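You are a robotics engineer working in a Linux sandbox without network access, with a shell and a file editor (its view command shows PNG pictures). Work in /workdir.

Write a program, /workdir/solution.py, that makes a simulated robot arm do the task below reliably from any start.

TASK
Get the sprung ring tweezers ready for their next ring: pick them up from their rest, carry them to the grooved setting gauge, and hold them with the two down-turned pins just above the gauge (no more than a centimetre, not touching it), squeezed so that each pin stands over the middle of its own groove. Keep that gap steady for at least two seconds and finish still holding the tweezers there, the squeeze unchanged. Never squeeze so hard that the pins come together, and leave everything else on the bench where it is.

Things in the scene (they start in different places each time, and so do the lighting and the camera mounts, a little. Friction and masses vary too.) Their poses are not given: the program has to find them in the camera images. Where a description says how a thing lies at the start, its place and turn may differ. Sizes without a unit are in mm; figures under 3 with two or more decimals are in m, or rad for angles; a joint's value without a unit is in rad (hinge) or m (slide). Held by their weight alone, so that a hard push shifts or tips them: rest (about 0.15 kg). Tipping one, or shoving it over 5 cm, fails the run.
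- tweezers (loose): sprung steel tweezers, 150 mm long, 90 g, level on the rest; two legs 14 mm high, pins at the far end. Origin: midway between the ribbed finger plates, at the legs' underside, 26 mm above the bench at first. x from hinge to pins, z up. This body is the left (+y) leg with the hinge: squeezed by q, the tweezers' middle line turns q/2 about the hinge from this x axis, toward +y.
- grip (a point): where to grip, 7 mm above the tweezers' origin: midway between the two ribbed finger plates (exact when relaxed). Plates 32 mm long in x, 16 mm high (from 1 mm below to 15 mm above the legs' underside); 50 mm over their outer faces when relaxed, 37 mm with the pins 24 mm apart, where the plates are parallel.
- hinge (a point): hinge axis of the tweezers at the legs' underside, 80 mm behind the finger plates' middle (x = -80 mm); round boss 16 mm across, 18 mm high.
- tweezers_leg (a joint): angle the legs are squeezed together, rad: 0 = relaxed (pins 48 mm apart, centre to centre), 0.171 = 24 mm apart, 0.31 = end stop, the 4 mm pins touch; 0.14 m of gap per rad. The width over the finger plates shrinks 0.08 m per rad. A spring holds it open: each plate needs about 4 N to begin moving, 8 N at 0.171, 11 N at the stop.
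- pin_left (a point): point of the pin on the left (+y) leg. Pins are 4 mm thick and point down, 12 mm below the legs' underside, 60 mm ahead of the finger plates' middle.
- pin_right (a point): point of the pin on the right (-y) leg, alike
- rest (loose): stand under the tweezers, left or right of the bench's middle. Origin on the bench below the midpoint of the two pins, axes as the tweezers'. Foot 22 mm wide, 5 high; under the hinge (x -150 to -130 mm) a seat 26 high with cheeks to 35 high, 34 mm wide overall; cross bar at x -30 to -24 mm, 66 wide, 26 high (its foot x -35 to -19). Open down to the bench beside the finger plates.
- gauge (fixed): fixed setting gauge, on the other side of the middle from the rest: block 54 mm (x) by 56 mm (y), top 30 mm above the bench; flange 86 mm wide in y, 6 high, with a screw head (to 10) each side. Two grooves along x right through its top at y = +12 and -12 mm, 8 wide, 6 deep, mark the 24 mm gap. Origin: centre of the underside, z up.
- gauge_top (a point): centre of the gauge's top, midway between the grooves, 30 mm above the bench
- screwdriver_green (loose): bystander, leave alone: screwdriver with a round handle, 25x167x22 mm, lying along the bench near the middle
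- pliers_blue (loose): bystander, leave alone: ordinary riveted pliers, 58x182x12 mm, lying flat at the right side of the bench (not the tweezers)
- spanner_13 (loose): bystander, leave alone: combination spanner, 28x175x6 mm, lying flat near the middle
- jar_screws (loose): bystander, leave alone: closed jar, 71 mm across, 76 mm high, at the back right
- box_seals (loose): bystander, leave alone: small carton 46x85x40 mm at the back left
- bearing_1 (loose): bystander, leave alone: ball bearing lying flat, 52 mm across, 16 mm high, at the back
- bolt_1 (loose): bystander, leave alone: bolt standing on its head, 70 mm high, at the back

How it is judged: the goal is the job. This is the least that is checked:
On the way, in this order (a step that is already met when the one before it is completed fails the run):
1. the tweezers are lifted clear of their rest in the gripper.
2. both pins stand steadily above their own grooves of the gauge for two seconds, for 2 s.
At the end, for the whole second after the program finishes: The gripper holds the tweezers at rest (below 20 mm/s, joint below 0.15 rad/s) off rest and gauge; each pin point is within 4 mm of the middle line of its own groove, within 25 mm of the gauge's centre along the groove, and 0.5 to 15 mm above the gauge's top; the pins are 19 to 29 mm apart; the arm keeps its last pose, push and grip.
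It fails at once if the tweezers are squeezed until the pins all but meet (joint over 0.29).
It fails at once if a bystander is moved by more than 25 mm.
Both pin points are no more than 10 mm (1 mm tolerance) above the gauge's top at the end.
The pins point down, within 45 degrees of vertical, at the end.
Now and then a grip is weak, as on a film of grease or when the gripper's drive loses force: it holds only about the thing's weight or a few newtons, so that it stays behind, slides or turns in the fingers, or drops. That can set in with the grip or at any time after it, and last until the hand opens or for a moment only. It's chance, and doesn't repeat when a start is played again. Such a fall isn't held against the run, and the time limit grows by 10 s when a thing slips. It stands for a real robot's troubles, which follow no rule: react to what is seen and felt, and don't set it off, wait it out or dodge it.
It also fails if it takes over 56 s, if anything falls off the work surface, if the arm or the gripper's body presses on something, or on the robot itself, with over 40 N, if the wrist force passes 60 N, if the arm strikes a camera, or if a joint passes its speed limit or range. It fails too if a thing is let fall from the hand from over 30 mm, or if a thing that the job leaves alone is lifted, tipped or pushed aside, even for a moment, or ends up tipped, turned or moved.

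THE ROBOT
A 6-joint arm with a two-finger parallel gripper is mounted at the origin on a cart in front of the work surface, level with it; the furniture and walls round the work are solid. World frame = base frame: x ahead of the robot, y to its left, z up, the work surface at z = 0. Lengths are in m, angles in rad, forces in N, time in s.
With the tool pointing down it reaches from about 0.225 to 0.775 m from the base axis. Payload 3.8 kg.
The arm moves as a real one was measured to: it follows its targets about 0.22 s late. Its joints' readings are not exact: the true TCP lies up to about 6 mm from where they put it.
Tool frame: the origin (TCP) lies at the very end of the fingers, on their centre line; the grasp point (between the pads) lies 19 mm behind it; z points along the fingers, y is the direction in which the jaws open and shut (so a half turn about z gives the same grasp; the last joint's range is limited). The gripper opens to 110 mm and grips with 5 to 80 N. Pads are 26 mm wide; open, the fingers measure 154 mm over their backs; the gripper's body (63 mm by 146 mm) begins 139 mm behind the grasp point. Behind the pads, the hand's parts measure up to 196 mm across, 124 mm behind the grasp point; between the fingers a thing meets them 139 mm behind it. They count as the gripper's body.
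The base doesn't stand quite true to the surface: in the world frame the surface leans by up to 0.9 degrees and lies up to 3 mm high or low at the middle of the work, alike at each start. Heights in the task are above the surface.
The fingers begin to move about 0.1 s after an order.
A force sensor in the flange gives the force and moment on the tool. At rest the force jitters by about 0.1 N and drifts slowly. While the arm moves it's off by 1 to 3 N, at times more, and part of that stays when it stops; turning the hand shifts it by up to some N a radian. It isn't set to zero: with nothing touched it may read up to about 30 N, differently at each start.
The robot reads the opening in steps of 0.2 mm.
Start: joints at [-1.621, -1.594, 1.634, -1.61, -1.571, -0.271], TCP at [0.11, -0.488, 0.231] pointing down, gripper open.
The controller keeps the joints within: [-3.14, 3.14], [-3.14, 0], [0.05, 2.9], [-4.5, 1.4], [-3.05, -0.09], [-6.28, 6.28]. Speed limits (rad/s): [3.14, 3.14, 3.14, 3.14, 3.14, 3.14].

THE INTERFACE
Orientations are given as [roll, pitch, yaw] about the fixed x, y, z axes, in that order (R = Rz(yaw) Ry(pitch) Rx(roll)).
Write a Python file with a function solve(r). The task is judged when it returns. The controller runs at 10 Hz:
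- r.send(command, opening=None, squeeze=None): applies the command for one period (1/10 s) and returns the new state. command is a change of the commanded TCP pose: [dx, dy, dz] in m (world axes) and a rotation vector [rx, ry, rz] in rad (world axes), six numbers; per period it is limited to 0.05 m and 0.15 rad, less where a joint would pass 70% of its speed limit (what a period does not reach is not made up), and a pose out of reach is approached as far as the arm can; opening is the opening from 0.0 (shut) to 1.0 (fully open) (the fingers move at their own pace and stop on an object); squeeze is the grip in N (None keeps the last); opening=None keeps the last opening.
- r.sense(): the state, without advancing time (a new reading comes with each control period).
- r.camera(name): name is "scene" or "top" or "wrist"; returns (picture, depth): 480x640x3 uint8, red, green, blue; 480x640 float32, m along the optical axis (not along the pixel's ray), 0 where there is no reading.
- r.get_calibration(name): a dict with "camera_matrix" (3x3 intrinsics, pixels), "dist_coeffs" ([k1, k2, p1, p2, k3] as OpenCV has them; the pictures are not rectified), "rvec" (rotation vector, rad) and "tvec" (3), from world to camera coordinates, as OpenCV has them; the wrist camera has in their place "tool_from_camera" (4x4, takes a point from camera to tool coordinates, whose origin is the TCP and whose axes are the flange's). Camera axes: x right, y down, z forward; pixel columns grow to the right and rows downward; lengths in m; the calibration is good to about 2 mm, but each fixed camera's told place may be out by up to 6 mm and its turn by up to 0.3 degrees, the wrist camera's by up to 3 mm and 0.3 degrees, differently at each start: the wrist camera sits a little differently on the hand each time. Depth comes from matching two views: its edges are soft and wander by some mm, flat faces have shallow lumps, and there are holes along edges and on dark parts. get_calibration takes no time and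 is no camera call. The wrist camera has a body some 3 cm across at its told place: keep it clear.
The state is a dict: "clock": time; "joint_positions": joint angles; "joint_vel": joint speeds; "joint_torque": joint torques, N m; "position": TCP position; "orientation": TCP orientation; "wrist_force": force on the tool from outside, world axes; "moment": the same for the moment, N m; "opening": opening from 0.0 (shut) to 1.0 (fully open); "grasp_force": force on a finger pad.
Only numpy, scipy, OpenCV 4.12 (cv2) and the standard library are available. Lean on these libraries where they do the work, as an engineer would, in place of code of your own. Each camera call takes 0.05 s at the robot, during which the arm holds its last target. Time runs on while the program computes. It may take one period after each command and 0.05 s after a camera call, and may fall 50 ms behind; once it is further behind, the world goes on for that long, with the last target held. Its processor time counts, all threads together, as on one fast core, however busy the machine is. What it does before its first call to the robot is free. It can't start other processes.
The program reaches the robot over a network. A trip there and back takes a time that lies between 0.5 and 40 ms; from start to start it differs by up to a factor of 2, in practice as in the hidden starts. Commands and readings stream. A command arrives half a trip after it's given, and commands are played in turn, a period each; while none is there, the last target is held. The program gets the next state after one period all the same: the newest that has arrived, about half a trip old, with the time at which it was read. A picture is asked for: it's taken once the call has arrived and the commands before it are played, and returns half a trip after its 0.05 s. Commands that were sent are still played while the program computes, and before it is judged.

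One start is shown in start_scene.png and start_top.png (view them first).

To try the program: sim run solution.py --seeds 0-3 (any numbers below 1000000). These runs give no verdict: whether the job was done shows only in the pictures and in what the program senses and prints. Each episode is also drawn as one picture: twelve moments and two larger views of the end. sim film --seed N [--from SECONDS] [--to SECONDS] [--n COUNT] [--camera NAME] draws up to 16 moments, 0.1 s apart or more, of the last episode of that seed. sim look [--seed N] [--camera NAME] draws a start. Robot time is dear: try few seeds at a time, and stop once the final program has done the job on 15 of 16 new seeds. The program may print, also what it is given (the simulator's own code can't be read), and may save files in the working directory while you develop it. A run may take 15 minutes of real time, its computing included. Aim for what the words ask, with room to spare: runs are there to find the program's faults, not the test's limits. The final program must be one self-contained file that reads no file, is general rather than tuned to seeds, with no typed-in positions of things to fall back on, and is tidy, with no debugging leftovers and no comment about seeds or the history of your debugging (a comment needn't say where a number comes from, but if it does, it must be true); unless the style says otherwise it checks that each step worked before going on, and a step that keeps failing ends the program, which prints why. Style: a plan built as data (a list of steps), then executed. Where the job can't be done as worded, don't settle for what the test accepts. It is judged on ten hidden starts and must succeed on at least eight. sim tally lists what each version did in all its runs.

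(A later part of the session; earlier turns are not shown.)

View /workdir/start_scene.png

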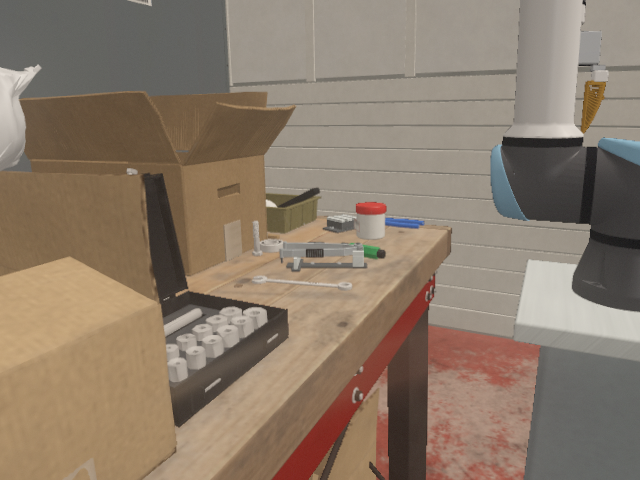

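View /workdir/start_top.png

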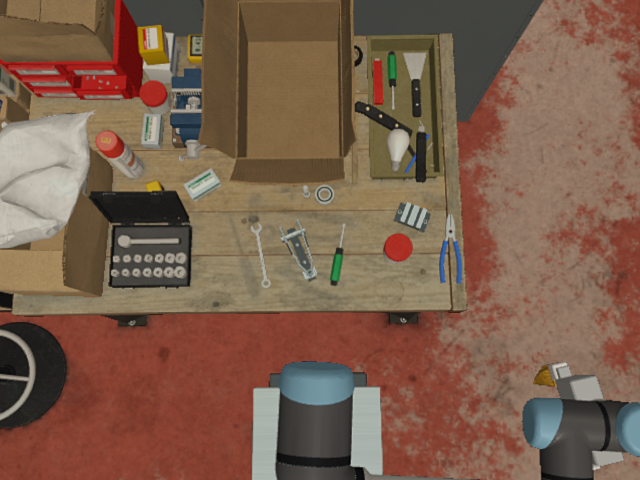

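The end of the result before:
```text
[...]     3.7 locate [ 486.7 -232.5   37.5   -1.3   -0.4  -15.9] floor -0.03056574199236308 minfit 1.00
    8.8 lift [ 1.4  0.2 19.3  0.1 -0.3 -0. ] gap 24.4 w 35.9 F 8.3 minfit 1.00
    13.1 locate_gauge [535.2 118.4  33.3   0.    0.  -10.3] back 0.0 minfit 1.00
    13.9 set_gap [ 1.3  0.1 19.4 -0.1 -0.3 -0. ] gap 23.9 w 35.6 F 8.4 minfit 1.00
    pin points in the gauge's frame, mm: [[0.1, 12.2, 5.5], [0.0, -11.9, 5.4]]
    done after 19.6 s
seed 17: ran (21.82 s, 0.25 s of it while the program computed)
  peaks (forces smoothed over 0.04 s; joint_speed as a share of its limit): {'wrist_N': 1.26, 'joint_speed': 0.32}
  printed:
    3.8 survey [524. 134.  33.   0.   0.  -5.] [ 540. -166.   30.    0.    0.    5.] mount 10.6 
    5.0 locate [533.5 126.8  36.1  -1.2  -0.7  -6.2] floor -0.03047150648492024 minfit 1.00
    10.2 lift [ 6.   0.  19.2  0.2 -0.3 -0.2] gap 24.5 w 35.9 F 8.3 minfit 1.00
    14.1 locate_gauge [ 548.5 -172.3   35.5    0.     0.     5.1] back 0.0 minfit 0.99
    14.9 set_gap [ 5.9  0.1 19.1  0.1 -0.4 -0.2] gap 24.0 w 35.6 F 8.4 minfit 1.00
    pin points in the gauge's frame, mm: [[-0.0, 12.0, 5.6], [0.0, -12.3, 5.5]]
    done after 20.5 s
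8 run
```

```bash
cd /workdir; sim film --seed 14 --from 13 --to 26 --n 6 --camera scene; ls -t pics | head -12
```

View /workdir/pics/film_13_14.png

```text
picture: /workdir/pics/part_0_14.png
part_0_14.png
film_20_17.png
film_20_16.png
film_20_15.png
film_20_14.png
film_20_13.png
film_20_12.png
film_20_11.png
film_20_10.png
film_12_3.png
film_11_2.png
film_11_1.png
```

```text
The path /workdir/pics/film_13_14.png does not exist. Please provide a valid path.
```

View /workdir/pics/film_20_14.png

View /workdir/pics/part_0_14.png

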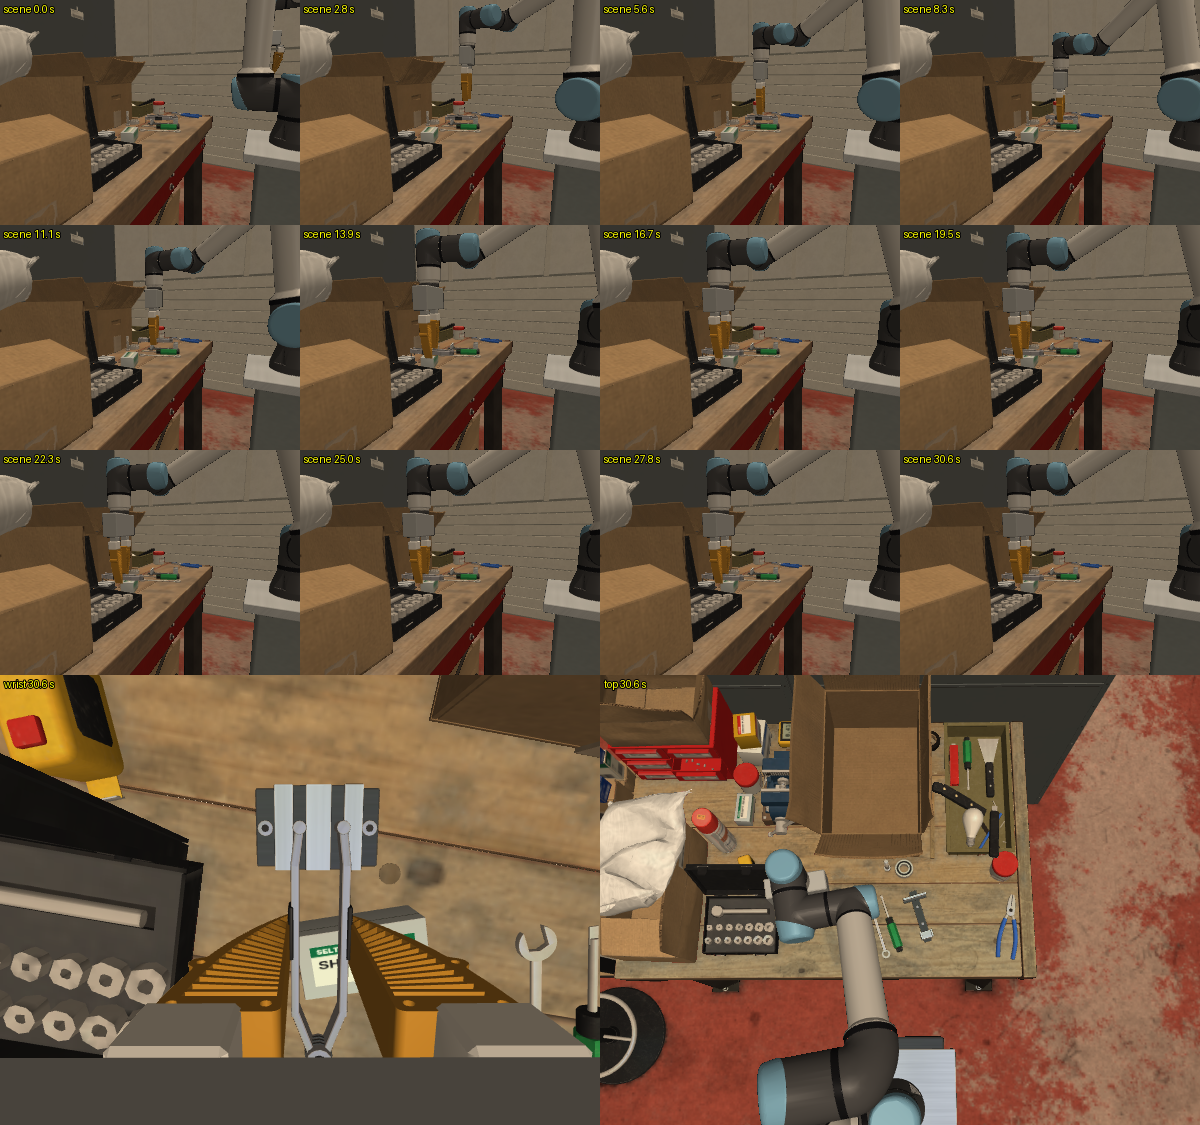

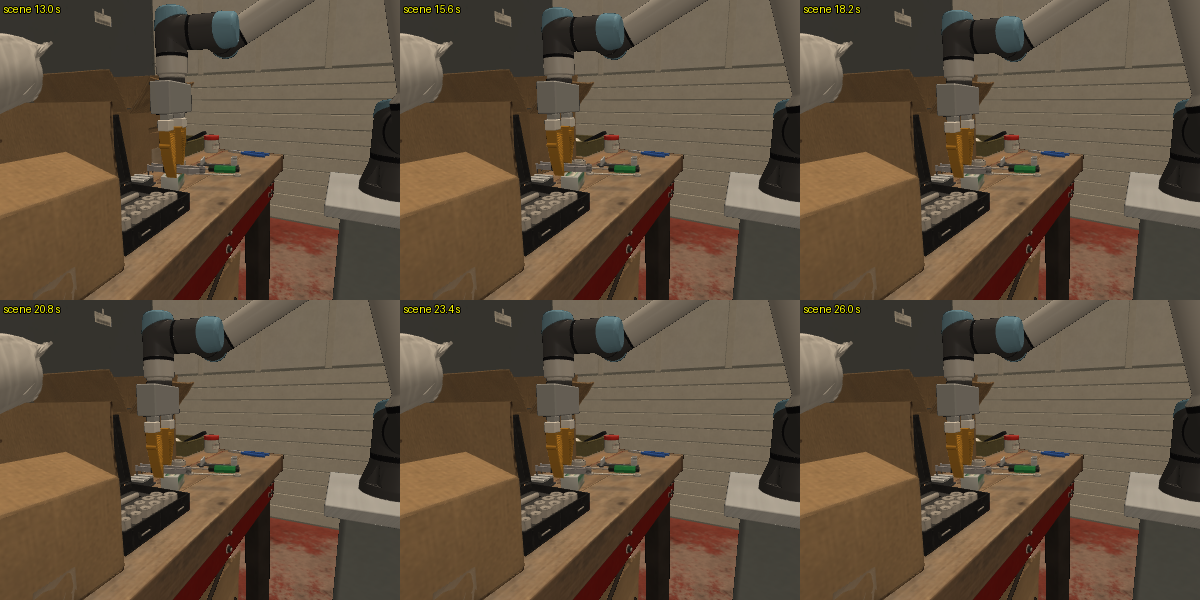

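```bash
cd /workdir; for s in $(seq 100 147); do sim look --seed $s --camera top; done | awk '{print $2}' > l.txt; python3 -c "
import cv2,numpy as np
F=open('l.txt').read().split()
c=[cv2.resize(cv2.imread(f)[150:320,160:480],None,fx=1.5,fy=1.5) for f in F]
for i,a in enumerate(c): cv2.putText(a,str(100+i),(5,245),0,.7,(255,255,255),2)
for k in (0,1): cv2.imwrite(f'm{k}.png',np.vstack([np.hstack(c[i:i+4]) for i in range(24*k,24*k+24,4)]))"
```

View /workdir/m0.png

View /workdir/m1.png

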